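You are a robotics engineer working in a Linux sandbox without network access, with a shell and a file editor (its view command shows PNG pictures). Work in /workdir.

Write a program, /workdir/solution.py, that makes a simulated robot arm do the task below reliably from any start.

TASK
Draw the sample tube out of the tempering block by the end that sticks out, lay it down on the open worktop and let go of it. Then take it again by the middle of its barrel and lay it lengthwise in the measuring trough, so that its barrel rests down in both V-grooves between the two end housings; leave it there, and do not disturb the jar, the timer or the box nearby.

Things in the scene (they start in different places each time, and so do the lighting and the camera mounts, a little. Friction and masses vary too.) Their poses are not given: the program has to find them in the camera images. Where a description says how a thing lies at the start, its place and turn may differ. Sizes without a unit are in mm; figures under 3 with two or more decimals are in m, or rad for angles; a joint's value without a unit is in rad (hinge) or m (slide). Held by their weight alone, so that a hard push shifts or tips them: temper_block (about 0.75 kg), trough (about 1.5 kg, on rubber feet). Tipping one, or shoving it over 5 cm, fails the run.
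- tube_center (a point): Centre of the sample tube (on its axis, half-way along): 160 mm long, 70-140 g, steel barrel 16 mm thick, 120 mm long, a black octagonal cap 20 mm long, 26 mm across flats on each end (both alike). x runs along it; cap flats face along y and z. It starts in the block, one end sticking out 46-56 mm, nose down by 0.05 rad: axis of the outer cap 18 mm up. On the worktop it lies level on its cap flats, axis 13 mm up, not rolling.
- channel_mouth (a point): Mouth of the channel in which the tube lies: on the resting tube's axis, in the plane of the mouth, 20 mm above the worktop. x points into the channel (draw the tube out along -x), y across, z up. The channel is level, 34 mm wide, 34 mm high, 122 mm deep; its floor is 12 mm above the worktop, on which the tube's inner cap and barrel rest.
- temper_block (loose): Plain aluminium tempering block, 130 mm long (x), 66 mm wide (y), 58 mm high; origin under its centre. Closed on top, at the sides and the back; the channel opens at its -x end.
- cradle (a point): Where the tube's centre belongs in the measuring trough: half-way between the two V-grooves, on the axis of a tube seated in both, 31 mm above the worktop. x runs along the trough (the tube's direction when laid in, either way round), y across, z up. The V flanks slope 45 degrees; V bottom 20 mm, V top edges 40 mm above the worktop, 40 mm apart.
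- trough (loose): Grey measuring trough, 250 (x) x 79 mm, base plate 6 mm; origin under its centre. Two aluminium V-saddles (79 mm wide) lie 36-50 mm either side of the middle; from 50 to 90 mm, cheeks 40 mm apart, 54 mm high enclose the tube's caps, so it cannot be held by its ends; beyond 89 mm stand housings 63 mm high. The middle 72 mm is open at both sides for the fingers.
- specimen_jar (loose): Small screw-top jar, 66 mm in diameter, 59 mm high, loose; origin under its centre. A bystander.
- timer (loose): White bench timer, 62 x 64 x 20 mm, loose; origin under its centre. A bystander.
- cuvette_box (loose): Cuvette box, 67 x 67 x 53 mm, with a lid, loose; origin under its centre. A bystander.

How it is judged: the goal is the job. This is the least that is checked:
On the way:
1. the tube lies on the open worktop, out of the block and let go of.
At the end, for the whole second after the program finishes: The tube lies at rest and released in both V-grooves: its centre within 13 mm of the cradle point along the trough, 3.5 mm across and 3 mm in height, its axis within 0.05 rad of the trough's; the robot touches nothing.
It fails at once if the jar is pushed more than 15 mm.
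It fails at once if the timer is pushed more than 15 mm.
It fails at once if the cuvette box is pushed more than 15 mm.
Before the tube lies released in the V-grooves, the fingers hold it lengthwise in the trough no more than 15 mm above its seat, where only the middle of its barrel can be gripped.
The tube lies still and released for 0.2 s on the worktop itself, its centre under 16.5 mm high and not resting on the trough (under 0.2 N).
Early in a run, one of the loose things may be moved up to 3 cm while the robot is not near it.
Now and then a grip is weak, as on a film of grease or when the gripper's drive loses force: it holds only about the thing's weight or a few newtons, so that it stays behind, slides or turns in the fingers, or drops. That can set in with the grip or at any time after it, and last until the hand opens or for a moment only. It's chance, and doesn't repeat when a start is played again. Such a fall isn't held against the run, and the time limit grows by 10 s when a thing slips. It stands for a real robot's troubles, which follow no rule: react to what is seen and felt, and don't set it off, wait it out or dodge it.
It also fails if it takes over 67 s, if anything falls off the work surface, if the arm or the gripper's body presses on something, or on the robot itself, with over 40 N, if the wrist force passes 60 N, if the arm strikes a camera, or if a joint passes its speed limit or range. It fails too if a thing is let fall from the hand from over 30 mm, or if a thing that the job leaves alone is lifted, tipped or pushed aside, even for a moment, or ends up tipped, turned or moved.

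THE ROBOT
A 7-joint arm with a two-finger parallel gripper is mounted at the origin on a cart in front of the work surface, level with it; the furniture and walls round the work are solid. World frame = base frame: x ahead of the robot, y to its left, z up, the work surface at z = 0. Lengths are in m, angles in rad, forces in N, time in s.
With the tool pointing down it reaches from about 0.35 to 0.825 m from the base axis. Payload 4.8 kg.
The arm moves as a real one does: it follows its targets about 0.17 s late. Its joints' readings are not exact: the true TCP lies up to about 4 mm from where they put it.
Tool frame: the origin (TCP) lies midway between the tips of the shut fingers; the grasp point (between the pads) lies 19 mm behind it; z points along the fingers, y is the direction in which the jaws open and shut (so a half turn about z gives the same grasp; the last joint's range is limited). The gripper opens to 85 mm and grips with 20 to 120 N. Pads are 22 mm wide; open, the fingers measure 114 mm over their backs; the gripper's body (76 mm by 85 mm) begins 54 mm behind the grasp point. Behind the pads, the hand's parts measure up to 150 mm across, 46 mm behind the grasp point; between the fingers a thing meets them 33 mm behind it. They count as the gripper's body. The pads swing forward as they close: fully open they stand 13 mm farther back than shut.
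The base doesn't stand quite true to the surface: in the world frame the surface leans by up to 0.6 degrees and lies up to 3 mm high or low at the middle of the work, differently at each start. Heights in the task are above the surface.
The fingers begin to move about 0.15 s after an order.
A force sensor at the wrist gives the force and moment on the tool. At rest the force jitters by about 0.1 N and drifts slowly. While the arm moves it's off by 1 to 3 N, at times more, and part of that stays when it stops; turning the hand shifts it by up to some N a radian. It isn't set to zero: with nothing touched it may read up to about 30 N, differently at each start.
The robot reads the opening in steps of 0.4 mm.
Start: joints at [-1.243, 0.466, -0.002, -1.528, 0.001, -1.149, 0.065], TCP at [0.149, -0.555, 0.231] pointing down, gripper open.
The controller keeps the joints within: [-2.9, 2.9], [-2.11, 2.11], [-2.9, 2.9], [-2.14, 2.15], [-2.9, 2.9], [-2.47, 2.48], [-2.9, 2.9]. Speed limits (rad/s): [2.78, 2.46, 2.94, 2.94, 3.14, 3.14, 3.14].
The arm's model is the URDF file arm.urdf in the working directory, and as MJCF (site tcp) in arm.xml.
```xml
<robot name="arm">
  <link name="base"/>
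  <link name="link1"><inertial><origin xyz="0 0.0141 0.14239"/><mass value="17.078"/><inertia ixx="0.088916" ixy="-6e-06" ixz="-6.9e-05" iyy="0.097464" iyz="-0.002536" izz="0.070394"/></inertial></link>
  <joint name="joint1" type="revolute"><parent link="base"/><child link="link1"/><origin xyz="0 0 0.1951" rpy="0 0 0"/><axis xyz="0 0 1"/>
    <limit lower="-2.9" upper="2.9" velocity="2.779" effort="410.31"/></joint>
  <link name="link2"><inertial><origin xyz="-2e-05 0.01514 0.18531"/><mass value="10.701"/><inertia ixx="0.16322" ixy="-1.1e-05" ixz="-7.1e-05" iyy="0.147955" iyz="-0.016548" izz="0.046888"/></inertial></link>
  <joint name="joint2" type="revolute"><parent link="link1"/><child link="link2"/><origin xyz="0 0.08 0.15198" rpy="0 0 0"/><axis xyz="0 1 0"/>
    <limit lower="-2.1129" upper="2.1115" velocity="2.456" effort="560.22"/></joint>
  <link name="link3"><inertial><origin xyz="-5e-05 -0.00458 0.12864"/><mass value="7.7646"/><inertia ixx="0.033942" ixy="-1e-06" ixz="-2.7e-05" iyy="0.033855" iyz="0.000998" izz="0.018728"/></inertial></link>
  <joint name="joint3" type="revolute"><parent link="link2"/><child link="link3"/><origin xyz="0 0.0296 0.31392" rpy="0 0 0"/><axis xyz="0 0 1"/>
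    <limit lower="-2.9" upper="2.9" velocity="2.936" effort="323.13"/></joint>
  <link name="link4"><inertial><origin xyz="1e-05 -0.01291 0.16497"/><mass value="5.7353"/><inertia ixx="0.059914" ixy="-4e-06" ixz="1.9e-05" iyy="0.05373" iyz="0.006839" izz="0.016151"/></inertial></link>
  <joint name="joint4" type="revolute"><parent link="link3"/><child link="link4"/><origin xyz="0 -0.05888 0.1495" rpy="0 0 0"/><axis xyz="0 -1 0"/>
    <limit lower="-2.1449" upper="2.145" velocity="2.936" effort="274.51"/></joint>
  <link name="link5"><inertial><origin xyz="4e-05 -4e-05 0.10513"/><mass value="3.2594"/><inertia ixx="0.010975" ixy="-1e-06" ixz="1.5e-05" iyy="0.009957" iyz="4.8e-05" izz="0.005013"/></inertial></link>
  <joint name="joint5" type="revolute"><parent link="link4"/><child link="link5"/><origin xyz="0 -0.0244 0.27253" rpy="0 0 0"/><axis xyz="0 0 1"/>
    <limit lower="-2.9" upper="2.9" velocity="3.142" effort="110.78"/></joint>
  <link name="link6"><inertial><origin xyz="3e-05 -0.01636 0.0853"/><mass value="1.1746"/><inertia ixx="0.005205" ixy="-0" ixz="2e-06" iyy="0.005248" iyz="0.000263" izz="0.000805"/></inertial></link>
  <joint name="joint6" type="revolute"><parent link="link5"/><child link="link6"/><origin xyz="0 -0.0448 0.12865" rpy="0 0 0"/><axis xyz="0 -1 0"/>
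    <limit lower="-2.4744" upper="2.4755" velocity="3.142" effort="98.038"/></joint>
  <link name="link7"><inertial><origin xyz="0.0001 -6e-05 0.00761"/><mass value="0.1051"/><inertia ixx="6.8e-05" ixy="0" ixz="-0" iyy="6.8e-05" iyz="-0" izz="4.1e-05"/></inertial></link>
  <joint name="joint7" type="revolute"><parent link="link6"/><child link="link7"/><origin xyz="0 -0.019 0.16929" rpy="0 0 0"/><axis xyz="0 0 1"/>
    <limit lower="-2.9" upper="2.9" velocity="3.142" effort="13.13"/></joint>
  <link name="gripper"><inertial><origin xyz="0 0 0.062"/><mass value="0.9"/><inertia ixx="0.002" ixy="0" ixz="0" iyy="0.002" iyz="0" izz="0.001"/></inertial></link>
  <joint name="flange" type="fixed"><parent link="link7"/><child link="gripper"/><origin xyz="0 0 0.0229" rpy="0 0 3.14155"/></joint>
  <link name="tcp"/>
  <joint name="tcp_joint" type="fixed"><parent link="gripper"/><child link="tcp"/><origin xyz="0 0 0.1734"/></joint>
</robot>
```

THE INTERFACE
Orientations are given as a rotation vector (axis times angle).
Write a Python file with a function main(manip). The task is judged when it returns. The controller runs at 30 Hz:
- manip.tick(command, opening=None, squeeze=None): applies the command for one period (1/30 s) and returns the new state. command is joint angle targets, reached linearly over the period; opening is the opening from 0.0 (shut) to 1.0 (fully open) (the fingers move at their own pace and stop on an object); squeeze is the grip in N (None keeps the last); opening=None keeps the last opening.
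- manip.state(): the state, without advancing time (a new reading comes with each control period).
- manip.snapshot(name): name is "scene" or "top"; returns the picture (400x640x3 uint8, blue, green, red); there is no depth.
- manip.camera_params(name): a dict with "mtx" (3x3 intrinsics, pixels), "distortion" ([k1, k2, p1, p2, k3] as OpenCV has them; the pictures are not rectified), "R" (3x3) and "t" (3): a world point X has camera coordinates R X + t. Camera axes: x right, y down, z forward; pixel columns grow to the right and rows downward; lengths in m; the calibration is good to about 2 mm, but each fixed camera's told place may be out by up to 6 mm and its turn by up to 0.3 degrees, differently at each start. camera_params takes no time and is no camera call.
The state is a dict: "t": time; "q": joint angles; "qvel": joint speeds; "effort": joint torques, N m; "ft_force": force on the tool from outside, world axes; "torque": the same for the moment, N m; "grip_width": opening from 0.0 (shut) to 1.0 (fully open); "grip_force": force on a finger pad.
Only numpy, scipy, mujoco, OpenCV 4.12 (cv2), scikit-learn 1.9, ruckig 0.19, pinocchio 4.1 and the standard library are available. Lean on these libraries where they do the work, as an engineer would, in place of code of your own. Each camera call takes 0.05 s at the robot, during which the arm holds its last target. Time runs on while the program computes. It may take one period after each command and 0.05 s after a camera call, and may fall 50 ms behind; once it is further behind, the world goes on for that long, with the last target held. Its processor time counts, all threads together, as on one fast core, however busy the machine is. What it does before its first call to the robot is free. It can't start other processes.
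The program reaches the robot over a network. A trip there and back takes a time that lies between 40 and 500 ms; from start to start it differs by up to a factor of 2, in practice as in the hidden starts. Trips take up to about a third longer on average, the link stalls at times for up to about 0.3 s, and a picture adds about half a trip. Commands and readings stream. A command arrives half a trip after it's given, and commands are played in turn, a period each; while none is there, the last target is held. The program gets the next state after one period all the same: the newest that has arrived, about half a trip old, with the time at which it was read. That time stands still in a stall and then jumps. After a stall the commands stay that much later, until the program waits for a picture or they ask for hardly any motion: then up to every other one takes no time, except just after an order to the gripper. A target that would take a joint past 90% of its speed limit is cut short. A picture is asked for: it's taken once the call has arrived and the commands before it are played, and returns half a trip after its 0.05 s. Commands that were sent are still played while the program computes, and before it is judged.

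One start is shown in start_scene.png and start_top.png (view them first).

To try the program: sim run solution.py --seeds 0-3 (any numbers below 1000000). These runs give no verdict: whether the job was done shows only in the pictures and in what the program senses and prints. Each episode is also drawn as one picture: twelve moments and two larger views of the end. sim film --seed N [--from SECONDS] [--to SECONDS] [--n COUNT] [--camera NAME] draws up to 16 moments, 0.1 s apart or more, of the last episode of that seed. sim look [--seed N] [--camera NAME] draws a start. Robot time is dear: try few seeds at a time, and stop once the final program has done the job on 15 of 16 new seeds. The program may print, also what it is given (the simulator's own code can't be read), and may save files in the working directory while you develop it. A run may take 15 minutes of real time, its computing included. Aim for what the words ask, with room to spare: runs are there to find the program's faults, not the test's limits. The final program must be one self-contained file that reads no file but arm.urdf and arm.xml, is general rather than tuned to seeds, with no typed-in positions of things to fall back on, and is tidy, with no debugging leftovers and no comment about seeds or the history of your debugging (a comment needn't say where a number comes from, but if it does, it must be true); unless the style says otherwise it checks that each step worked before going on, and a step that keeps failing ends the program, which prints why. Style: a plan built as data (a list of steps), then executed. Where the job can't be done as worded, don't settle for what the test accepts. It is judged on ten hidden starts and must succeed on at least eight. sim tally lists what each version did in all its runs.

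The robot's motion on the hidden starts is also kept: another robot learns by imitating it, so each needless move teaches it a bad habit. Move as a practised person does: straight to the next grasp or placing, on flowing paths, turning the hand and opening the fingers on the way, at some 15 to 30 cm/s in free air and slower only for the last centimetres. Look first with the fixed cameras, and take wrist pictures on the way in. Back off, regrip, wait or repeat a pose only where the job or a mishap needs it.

```bash
cd /workdir; ls -la; cat arm.xml; sim --help; nproc
```

View /workdir/start_scene.png

View /workdir/start_top.png

```text
total 732
drwxr-xr-x  3 agent agent   4096 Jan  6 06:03 .
drwxr-xr-x 23 root  root    4096 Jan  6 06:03 ..
-rw-r--r--  1 agent agent   3493 Jan  1  1970 arm.urdf
-rw-r--r--  1 agent agent   2423 Jan  1  1970 arm.xml
drwxr-xr-x  2 agent agent   4096 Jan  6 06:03 pics
-rw-r--r--  1 agent agent 328755 Jan  1  1970 start_scene.png
-rw-r--r--  1 agent agent 393423 Jan  1  1970 start_top.png
<mujoco model="arm">
  <compiler angle="radian" eulerseq="XYZ"/>
  <worldbody>
    <body name="link1" pos="0 0 0.1951" euler="0 0 0">
      <joint name="joint1" axis="0 0 1" range="-2.9 2.9" armature="19.9"/>
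      <inertial pos="0 0.0141 0.14239" mass="17.078" fullinertia="0.088916 0.097464 0.070394 -6e-06 -6.9e-05 -0.002536"/>
      <body name="link2" pos="0 0.08 0.15198" euler="0 0 0">
        <joint name="joint2" axis="0 1 0" range="-2.1129 2.1115" armature="61"/>
        <inertial pos="-2e-05 0.01514 0.18531" mass="10.701" fullinertia="0.16322 0.147955 0.046888 -1.1e-05 -7.1e-05 -0.016548"/>
        <body name="link3" pos="0 0.0296 0.31392" euler="0 0 0">
          <joint name="joint3" axis="0 0 1" range="-2.9 2.9" armature="11.5"/>
          <inertial pos="-5e-05 -0.00458 0.12864" mass="7.7646" fullinertia="0.033942 0.033855 0.018728 -1e-06 -2.7e-05 0.000998"/>
          <body name="link4" pos="0 -0.05888 0.1495" euler="0 0 0">
            <joint name="joint4" axis="0 -1 0" range="-2.1449 2.145" armature="11.1"/>
            <inertial pos="1e-05 -0.01291 0.16497" mass="5.7353" fullinertia="0.059914 0.05373 0.016151 -4e-06 1.9e-05 0.006839"/>
            <body name="link5" pos="0 -0.0244 0.27253" euler="0 0 0">
              <joint name="joint5" axis="0 0 1" range="-2.9 2.9" armature="1.57"/>
              <inertial pos="4e-05 -4e-05 0.10513" mass="3.2594" fullinertia="0.010975 0.009957 0.005013 -1e-06 1.5e-05 4.8e-05"/>
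              <body name="link6" pos="0 -0.0448 0.12865" euler="0 0 0">
                <joint name="joint6" axis="0 -1 0" range="-2.4744 2.4755" armature="0.68"/>
                <inertial pos="3e-05 -0.01636 0.0853" mass="1.1746" fullinertia="0.005205 0.005248 0.000805 -0 2e-06 0.000263"/>
                <body name="link7" pos="0 -0.019 0.16929" euler="0 0 0">
                  <joint name="joint7" axis="0 0 1" range="-2.9 2.9" armature="0.0923"/>
                  <inertial pos="0.0001 -6e-05 0.00761" mass="0.1051" fullinertia="6.8e-05 6.8e-05 4.1e-05 0 -0 -0"/>
                  <body name="gripper" pos="0 0 0.0229" euler="0 0 3.14155">
                    <inertial pos="0 0 0.062" mass="0.9" diaginertia="0.002 0.002 0.001"/>
                    <site name="tcp" pos="0 0 0.1734"/>
                  </body>
                </body>
              </body>
            </body>
          </body>
        </body>
      </body>
    </body>
  </worldbody>
</mujoco>usage: sim [-h] {run,look,film,tally} ...

positional arguments:
  {run,look,film,tally}

options:
  -h, --help            show this help message and exit
4
```

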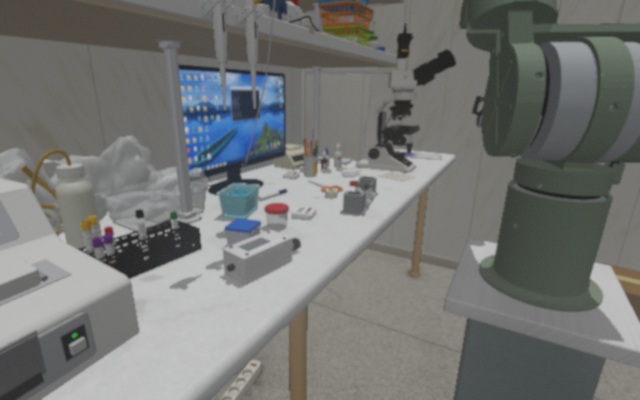

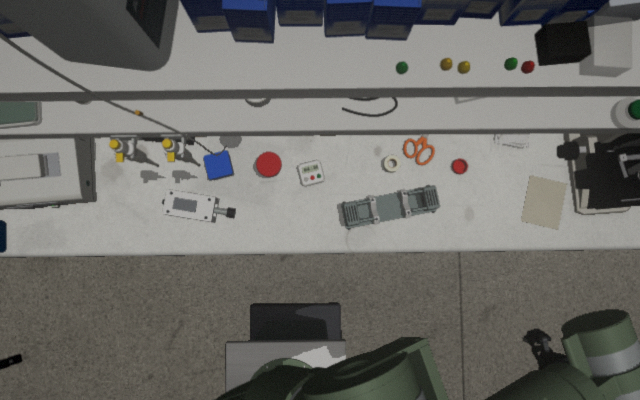

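```bash
cd /workdir; sim run --help; sim look --help; sim film --help; sim tally --help; ls pics; python -c "
import cv2
a=cv2.imread('start_top.png');cv2.imwrite('/tmp/a.png',cv2.resize(a[120:270,140:460],None,fx=4,fy=4,interpolation=cv2.INTER_CUBIC))
a=cv2.imread('start_scene.png');cv2.imwrite('/tmp/b.png',cv2.resize(a[150:310,190:420],None,fx=5,fy=5,interpolation=cv2.INTER_CUBIC))"
```

View /tmp/a.png

View /tmp/b.png

```text
usage: sim run [-h] [--seeds SEEDS] [--film] program

positional arguments:
  program

options:
  -h, --help     show this help message and exit
  --seeds SEEDS
  --film
usage: sim look [-h] [--seed SEED] [--camera CAMERA]

options:
  -h, --help       show this help message and exit
  --seed SEED
  --camera CAMERA
usage: sim film [-h] [--seed SEED] [--from START] [--to STOP] [--n N]
                [--camera CAMERA]

options:
  -h, --help       show this help message and exit
  --seed SEED
  --from START
  --to STOP
  --n N
  --camera CAMERA
usage: sim tally [-h] [program]

positional arguments:
  program

options:
  -h, --help  show this help message and exit
```

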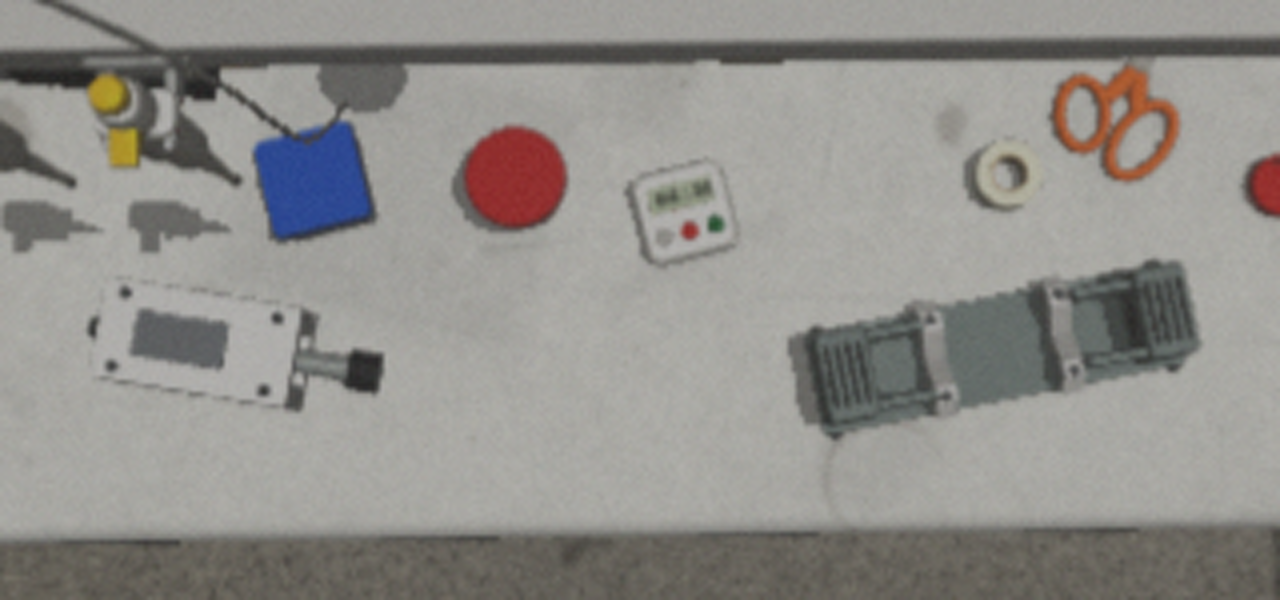

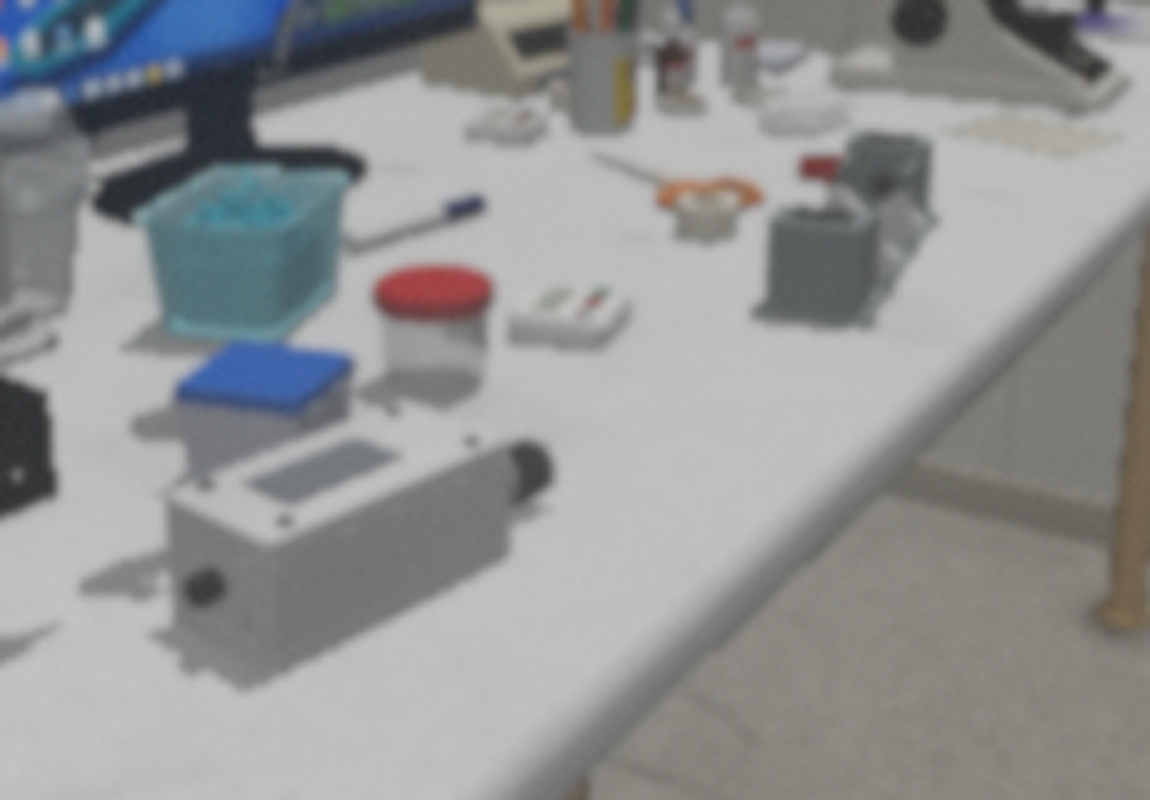

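```bash
cd /workdir; for s in 0 1 2; do sim look --seed $s; done; sim look --seed 3 --camera top; sim look --seed 3 --camera wrist; ls -la pics
```

```text
picture: /workdir/pics/look_1.png
picture: /workdir/pics/look_2.png
picture: /workdir/pics/look_3.png
picture: /workdir/pics/look_4.png
total 1372
drwxr-xr-x 2 agent agent   4096 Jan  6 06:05 .
drwxr-xr-x 3 agent agent   4096 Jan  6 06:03 ..
-rw-r--r-- 1 agent agent 321406 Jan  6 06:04 look_1.png
-rw-r--r-- 1 agent agent 329572 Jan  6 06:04 look_2.png
-rw-r--r-- 1 agent agent 337769 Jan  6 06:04 look_3.png
-rw-r--r-- 1 agent agent 398146 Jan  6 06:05 look_4.png
refused: cameras: scene, top
```

```bash
cd /workdir; mkdir -p dev; for s in $(seq 0 15); do f=$(sim look --seed $s --camera top | awk '{print $2}'); cp $f dev/look_top_$s.png; done; python -c "
import cv2,numpy as np
ims=[cv2.resize(cv2.imread(f'dev/look_top_{s}.png')[110:280,100:520],None,fx=1.5,fy=1.5,interpolation=cv2.INTER_CUBIC) for s in range(16)]
ims+=[ims[0]*0]*2
cv2.imwrite('/tmp/a.png',np.vstack([np.hstack(ims[i*3:i*3+3]) for i in range(6)]))
cv2.imwrite('/tmp/b.png',np.hstack([cv2.imread(f'pics/look_{i}.png') for i in (1,2,3)]))
"
```

View /tmp/a.png

View /tmp/b.png

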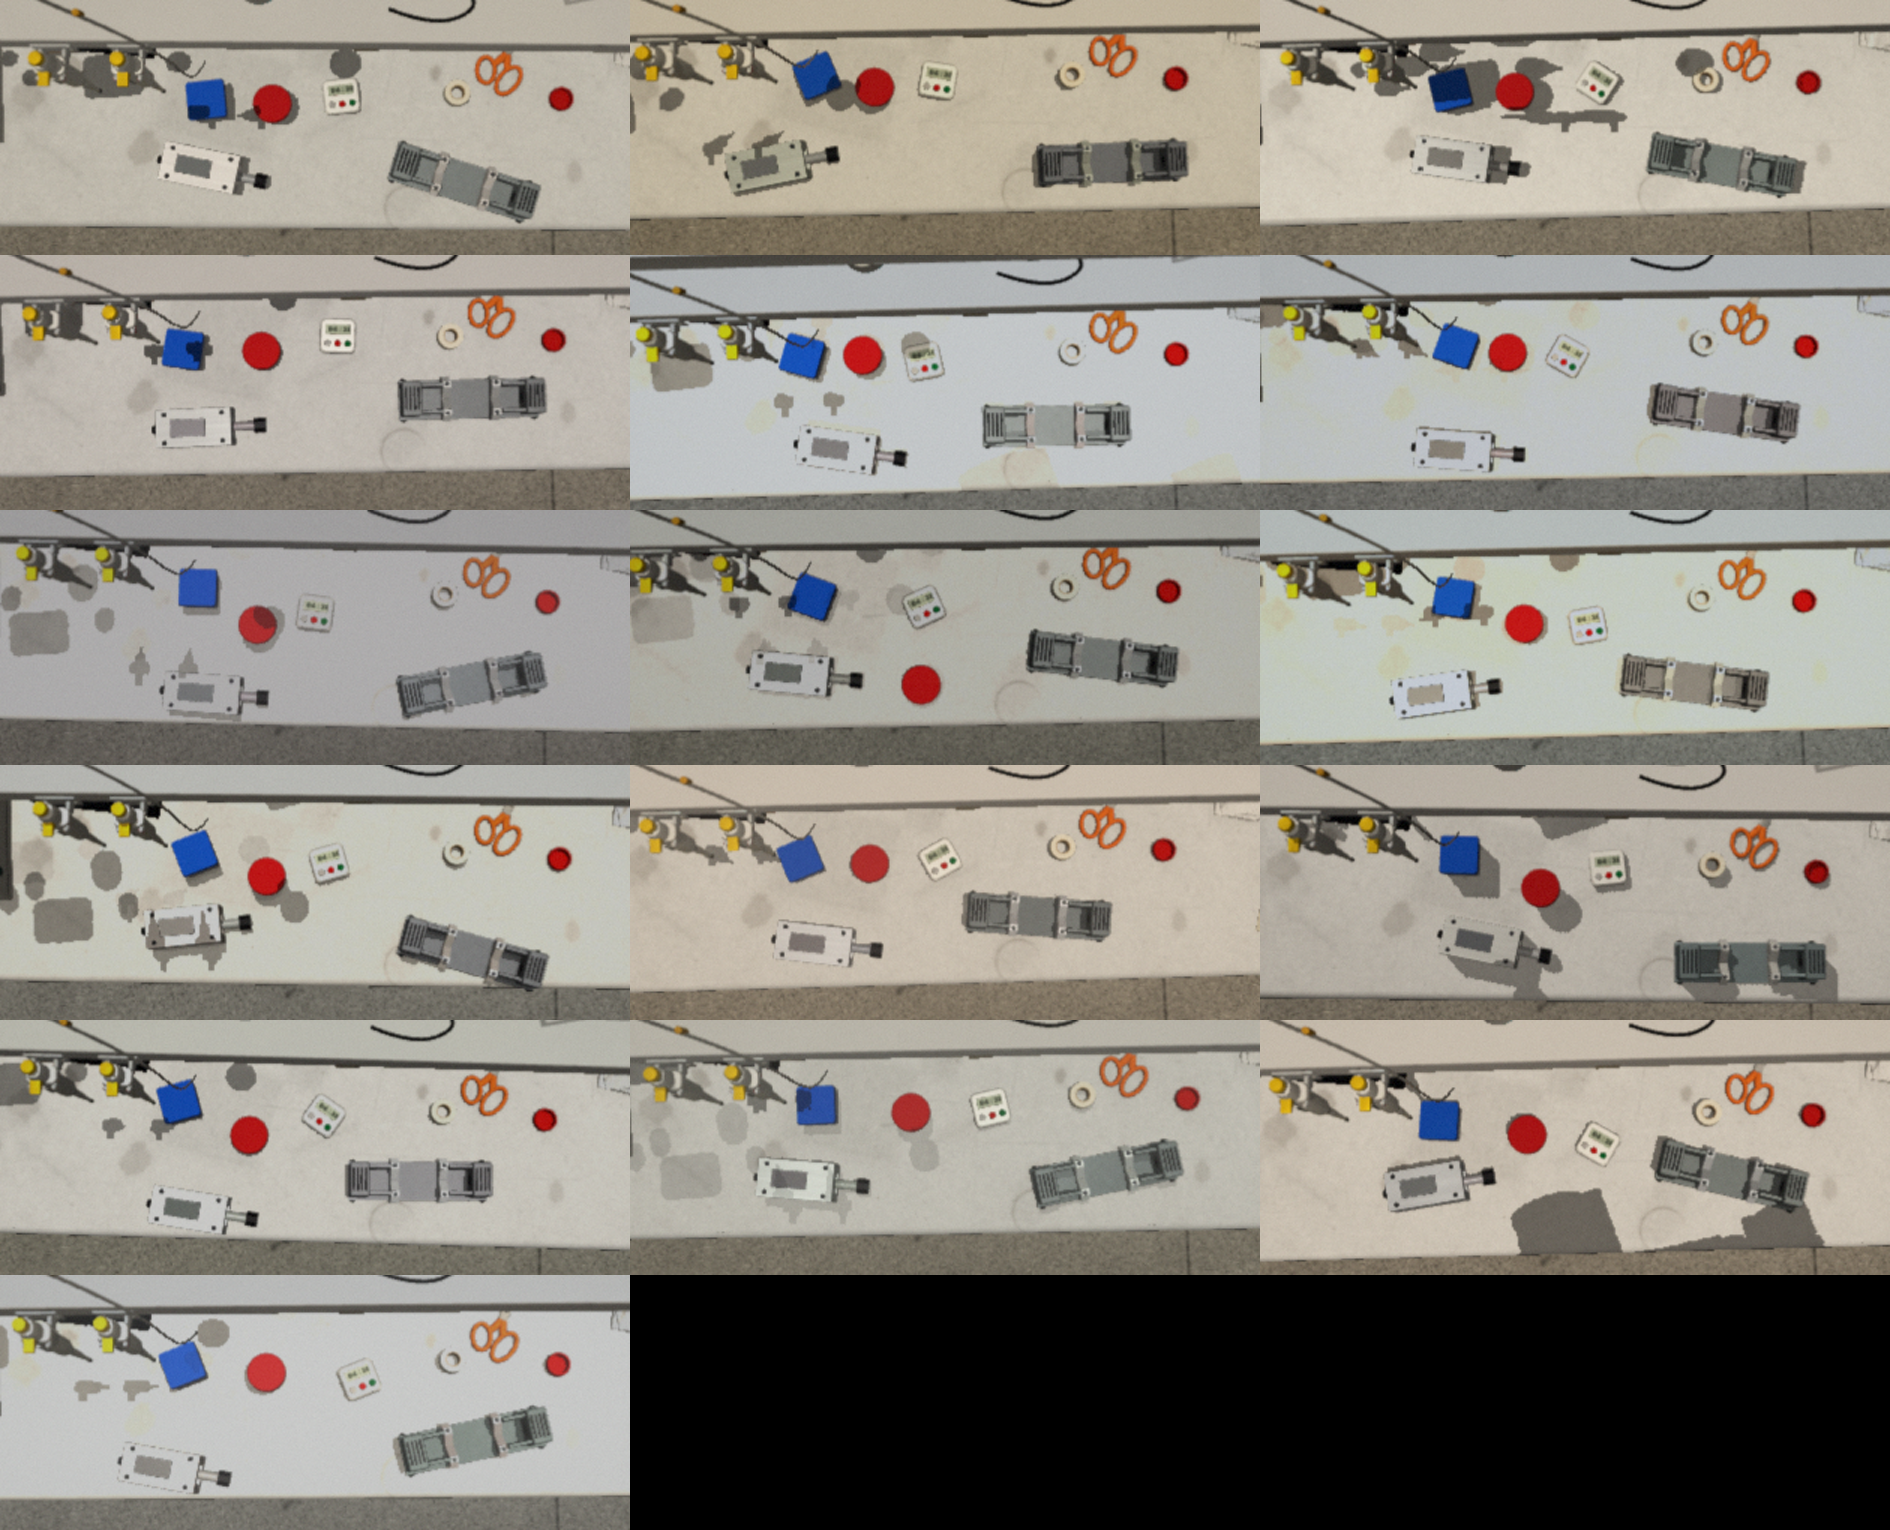

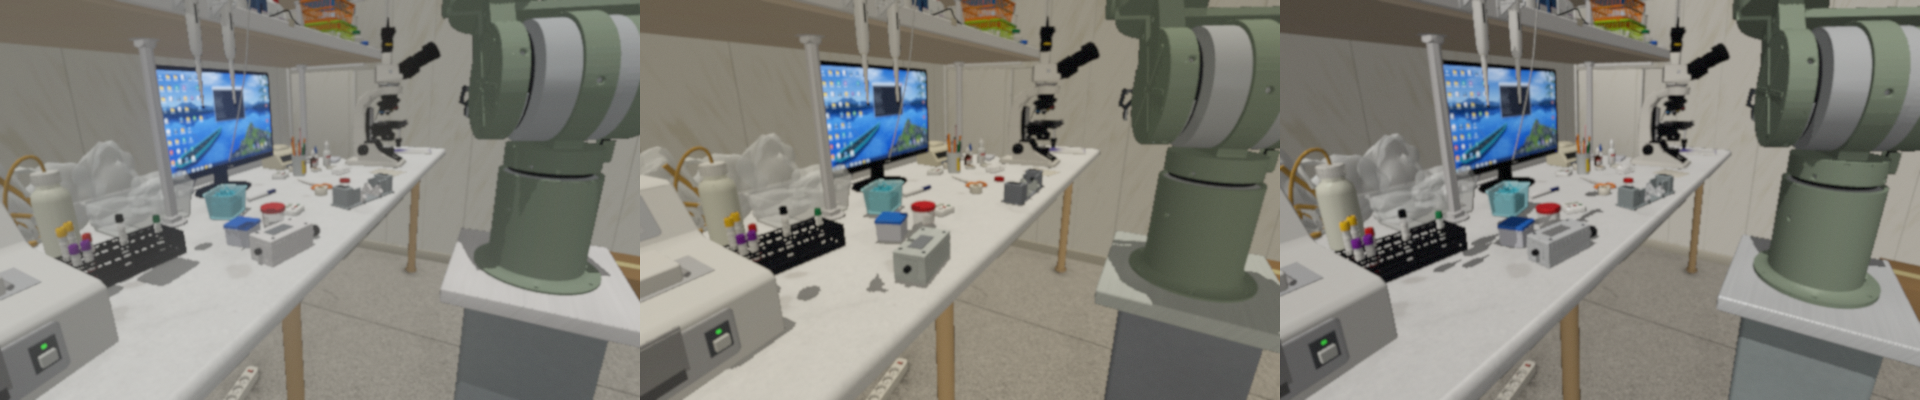

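```bash
cd /workdir; cat > dev/probe.py <<'E'
import numpy as np, cv2, pickle, time, os
def main(manip):
    s=manip.state(); print(s)
    out={}
    for n in ('top','scene'):
        out[n+'_p']=manip.camera_params(n); print(n,out[n+'_p'])
        out[n]=[manip.snapshot(n) for i in range(2)]
        print(manip.state()['t'])
    k=0
    while os.path.exists(f'dev/probe_{k}.pkl'): k+=1
    pickle.dump(out,open(f'dev/probe_{k}.pkl','wb'))
    print(k,os.getcwd())
E
time sim run dev/probe.py --seeds 7; ls dev
```

```bash
cd /workdir; for s in $(seq 16 57); do f=$(sim look --seed $s --camera top | awk '{print $2}'); mv $f dev/look_top_$s.png; done; python -c "
import cv2,numpy as np
ims=[cv2.imread(f'dev/look_top_{s}.png')[110:280,130:490].copy() for s in range(16,58)]
for i,m in enumerate(ims): cv2.putText(m,str(i+16),(2,160),0,.6,(0,255,255),2)
ims+=[ims[0]*0]*3
cv2.imwrite('/tmp/a.png',np.vstack([np.hstack(ims[i*5:i*5+5]) for i in range(9)]))
"
```

View /tmp/a.png

```text
seed 7: ran (1.9 s)
  peaks (forces smoothed over 0.04 s; joint_speed as a share of its limit): {'wrist_N': 0.03, 'joint_speed': 0.0}
  printed:
    {'t': 0.0, 'q': array([-1.24259188e+00,  4.66218439e-01, -1.52568435e-03, -1.52819732e+00,
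            8.62870020e-04, -1.14870383e+00,  6.45995951e-02]), 'qvel': array([ 5.01932746e-05,  2.44602102e-04,  1.27605203e-03, -1.13669699e-03,
            6.86832767e-04,  1.30635622e-03, -6.04663867e-04]), 'effort': array([-6.28145548e-01, -9.62625070e+01, -4.71496696e+00,  2.74452708e+01,
           -1.23146872e+00,  1.38021679e-02,  1.60383871e-02]), 'ft_force': array([ 2.57143005, -8.6287351 ,  0.97127478]), 'torque': array([-0.20807106, -0.06745855, -0.07007712]), 'grip_force': 0.0, 'grip_width': 1.0001990632318503}
    top {'mtx': array([[515.51050371,   0.        , 318.3534225 ],
           [  0.        , 515.51050371, 200.73976193],
           [  0.        ,   0.        ,   1.        ]]), 'distortion': array([-0.02395308,  0.        ,  0.        ,  0.        ,  0.        ]), 'R': array([[-0.01588086, -0.99970994,  0.01810595],
           [-0.99722416,  0.01451874, -0.07302867],
           [ 0.07274461, -0.01921545, -0.99716548]]), 't': array([-0.09277763,  0.52230151,  1.31943741])}
    0.2667
    scene {'mtx': array([[347.73681199,   0.        , 321.27356518],
           [  0.        , 347.73681199, 199.06789729],
           [  0.        ,   0.        ,   1.        ]]), 'distortion': array([-0.00965698,  0.        ,  0.        ,  0.        ,  0.        ]), 'R': array([[-0.8710433 , -0.49079965, -0.01998168],
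           [-0.11681024,  0.24647699, -0.9620834 ],
           [ 0.47711522, -0.83568223, -0.27202255]]), 't': array([0.42250554, 0.15352911, 0.67640652])}
    0.5667
    0 /workdir
1 run
look_top_0.png
look_top_1.png
look_top_10.png
look_top_11.png
look_top_12.png
look_top_13.png
look_top_14.png
look_top_15.png
look_top_2.png
look_top_3.png
look_top_4.png
look_top_5.png
look_top_6.png
look_top_7.png
look_top_8.png
look_top_9.png
probe.py
probe_0.pkl

real	0m18.632s
user	0m0.070s
sys	0m0.018s
```

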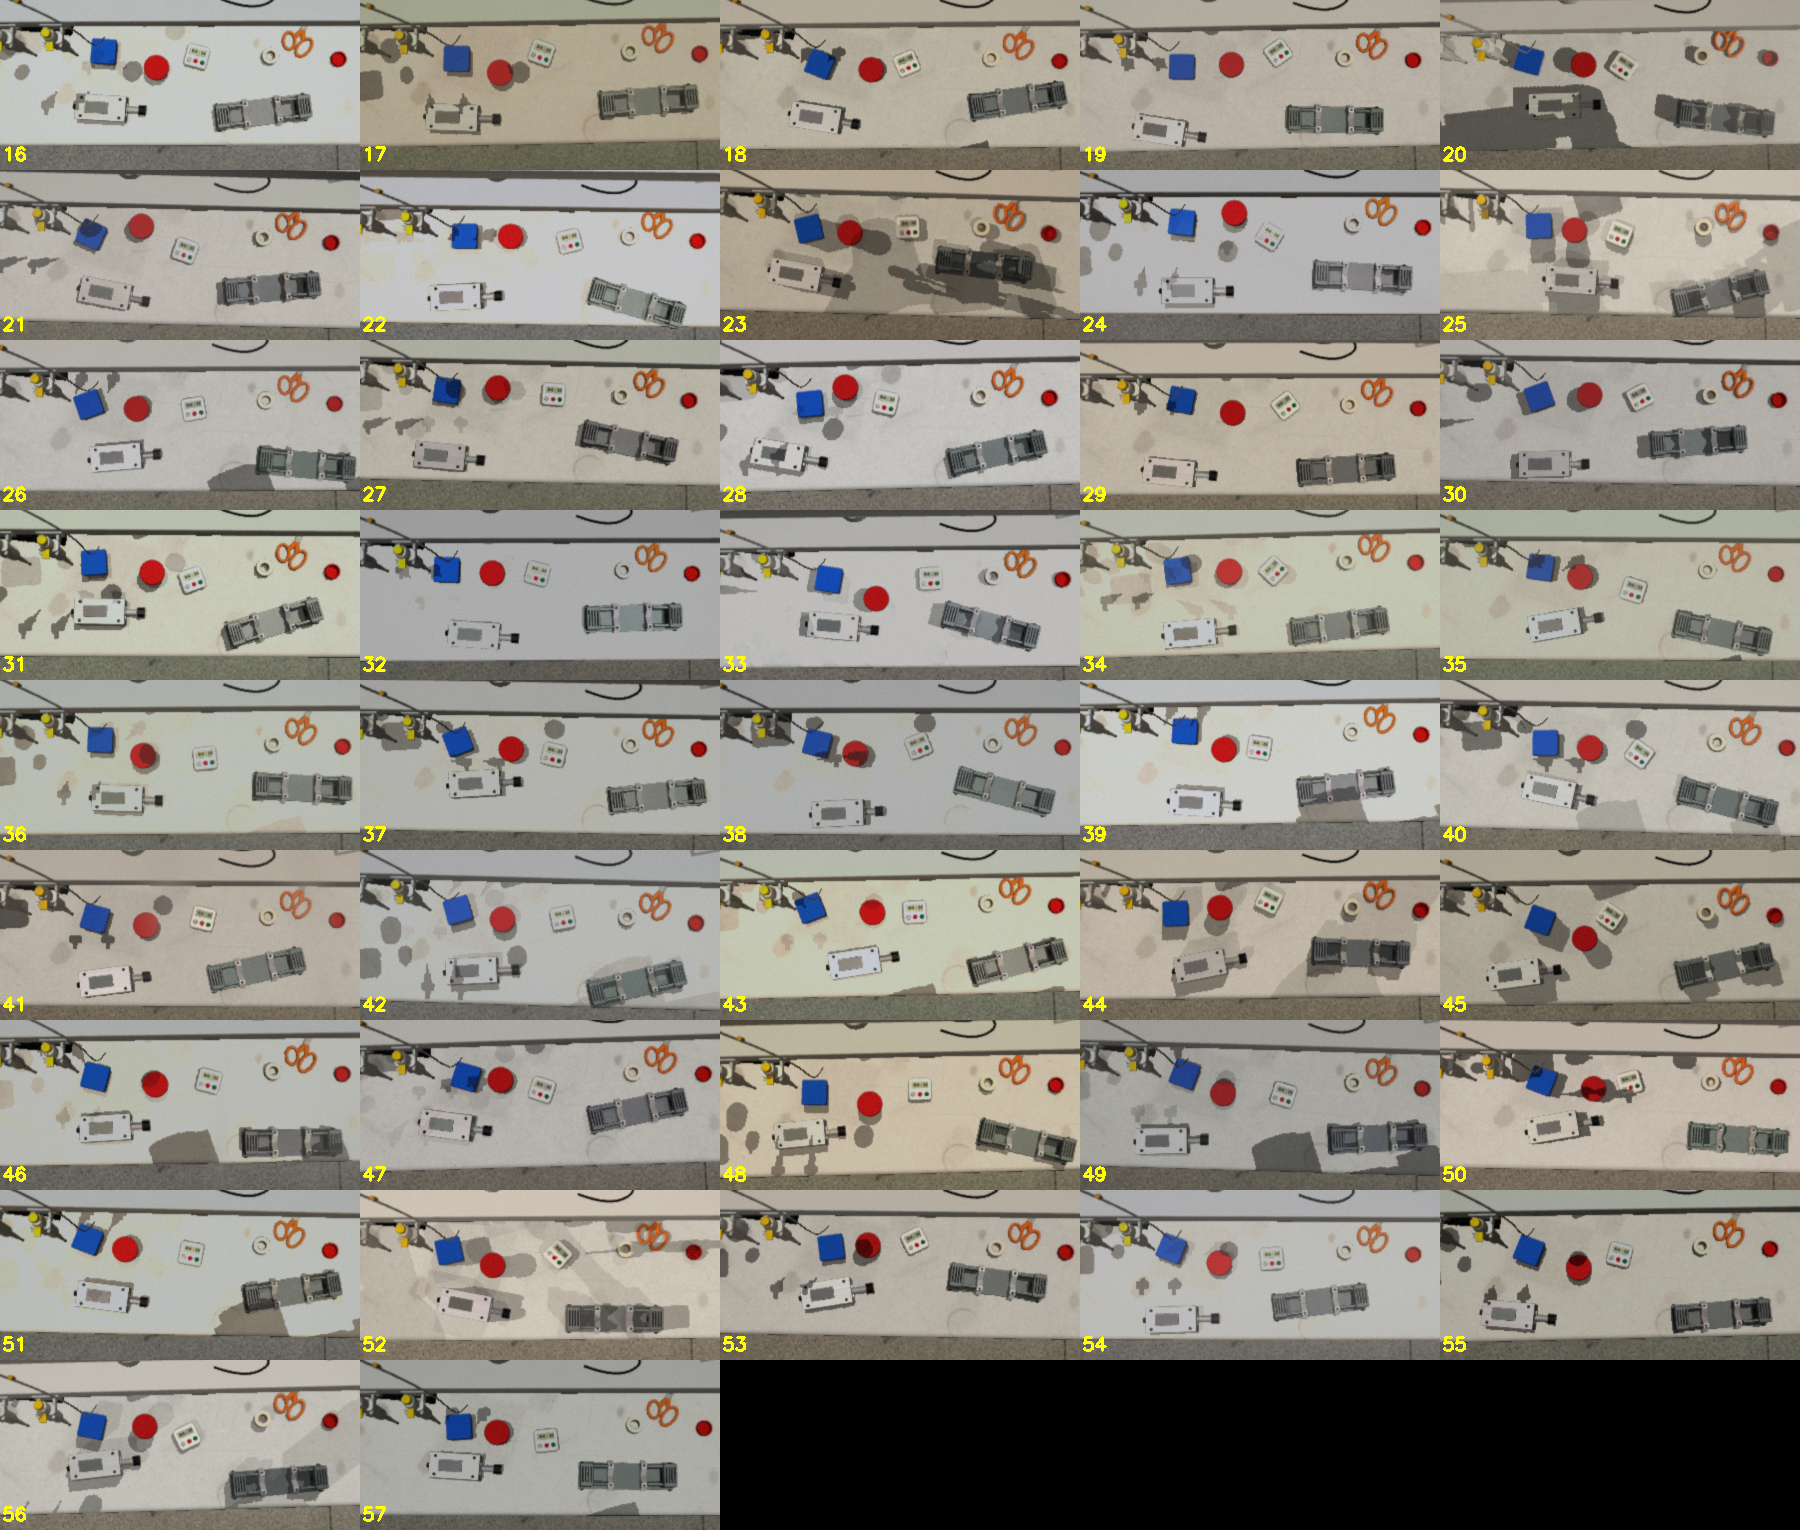

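```bash
cd /workdir; cat > dev/util.py <<'E'
import numpy as np, cv2, pickle
def proj(p,X):
    X=np.asarray(X,float); c=X@p['R'].T+p['t']; u=c[...,:2]/c[...,2:]
    r2=(u**2).sum(-1,keepdims=True); u=u*(1+p['distortion'][0]*r2)
    return u*p['mtx'][0,0]+p['mtx'][:2,2]
def back(p,uv,z):
    n=cv2.undistortPoints(np.array(uv,float).reshape(-1,1,2),p['mtx'],p['distortion']).reshape(-1,2)
    d=np.c_[n,np.ones(len(n))]@p['R']; C=-p['R'].T@p['t']
    return C+d*((z-C[2])/d[:,2])[:,None]
def ortho(img,p,c,yaw,z,L,W,res):
    u,v=np.meshgrid(np.arange(-L/2,L/2,res)+res/2,-(np.arange(-W/2,W/2,res)+res/2))
    X=np.stack([c[0]+u*np.cos(yaw)-v*np.sin(yaw),c[1]+u*np.sin(yaw)+v*np.cos(yaw),0*u+z],-1)
    m=proj(p,X).astype(np.float32)
    return cv2.remap(img,m[...,0],m[...,1],cv2.INTER_CUBIC)
E
python - <<'E'
import sys; sys.path.insert(0,'dev')
from util import *
d=pickle.load(open('dev/probe_0.pkl','rb'))
for n in('top','scene'):
    p=d[n+'_p']; print(-p['R'].T@p['t'], (d[n][0].astype(float)-d[n][1]).std()/1.414)
l=cv2.imread('dev/look_top_7.png'); print((l.astype(float)-d['top'][0]).std()/1.414)
p=d['top_p']
o=ortho(d['top'][0],p,(0.5,0),-np.pi/2,0.058,1.0,0.44,0.0006)
for y in np.arange(-.4,.5,.1): cv2.putText(o,f'{y:.1f}',(int((0.5-y)/.0006),20),0,.5,(0,0,255)); cv2.line(o,(int((0.5-y)/.0006),0),(int((0.5-y)/.0006),30),(0,0,255))
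for x in np.arange(.3,.7,.1): cv2.putText(o,f'{x:.1f}',(0,int((0.72-x)/.0006)),0,.5,(0,0,255)); cv2.line(o,(0,int((0.72-x)/.0006)),(30,int((0.72-x)/.0006)),(0,0,255))
cv2.imwrite('/tmp/a.png',o)
print(back(p,[[320,255],[320,135]],0))
import mujoco
m=mujoco.MjModel.from_xml_path('arm.xml');D=mujoco.MjData(m);D.qpos[:]=[-1.243, 0.466, -0.002, -1.528, 0.001, -1.149, 0.065];mujoco.mj_forward(m,D);print(D.site_xpos,D.site_xmat.reshape(3,3),D.xpos)
E
ls pics
```

View /tmp/a.png

```text
[ 0.42339633 -0.0749803   1.35552025] 2.046186438061797
[0.06323054 0.73478509 0.34014801] 1.0150911911157496
2.0455677390531113
[[ 0.37982579 -0.10314962  0.        ]
 [ 0.69773194 -0.10827448  0.        ]]
[[ 0.14831041 -0.55500764  0.23081345]] [[ 2.57700190e-01 -9.66224829e-01 -4.37406341e-04]
 [-9.66223908e-01 -2.57700549e-01  1.33667522e-03]
 [-1.40424864e-03  7.81710068e-05 -9.99999011e-01]] [[ 0.          0.          0.        ]
 [ 0.          0.          0.1951    ]
 [ 0.07574033  0.0257566   0.34708   ]
 [ 0.14917616 -0.09825257  0.62752756]
 [ 0.11502431 -0.18070591  0.76113969]
 [ 0.17139599 -0.42395119  0.64923826]
 [ 0.16647205 -0.54941867  0.59640334]
 [ 0.14839627 -0.55527003  0.42711326]
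 [ 0.14838625 -0.55523942  0.40421328]]
look_1.png
look_10.png
look_11.png
look_12.png
look_13.png
look_14.png
look_15.png
look_16.png
look_17.png
look_18.png
look_19.png
look_2.png
look_20.png
look_21.png
look_3.png
look_4.png
look_6.png
look_7.png
look_8.png
look_9.png
```

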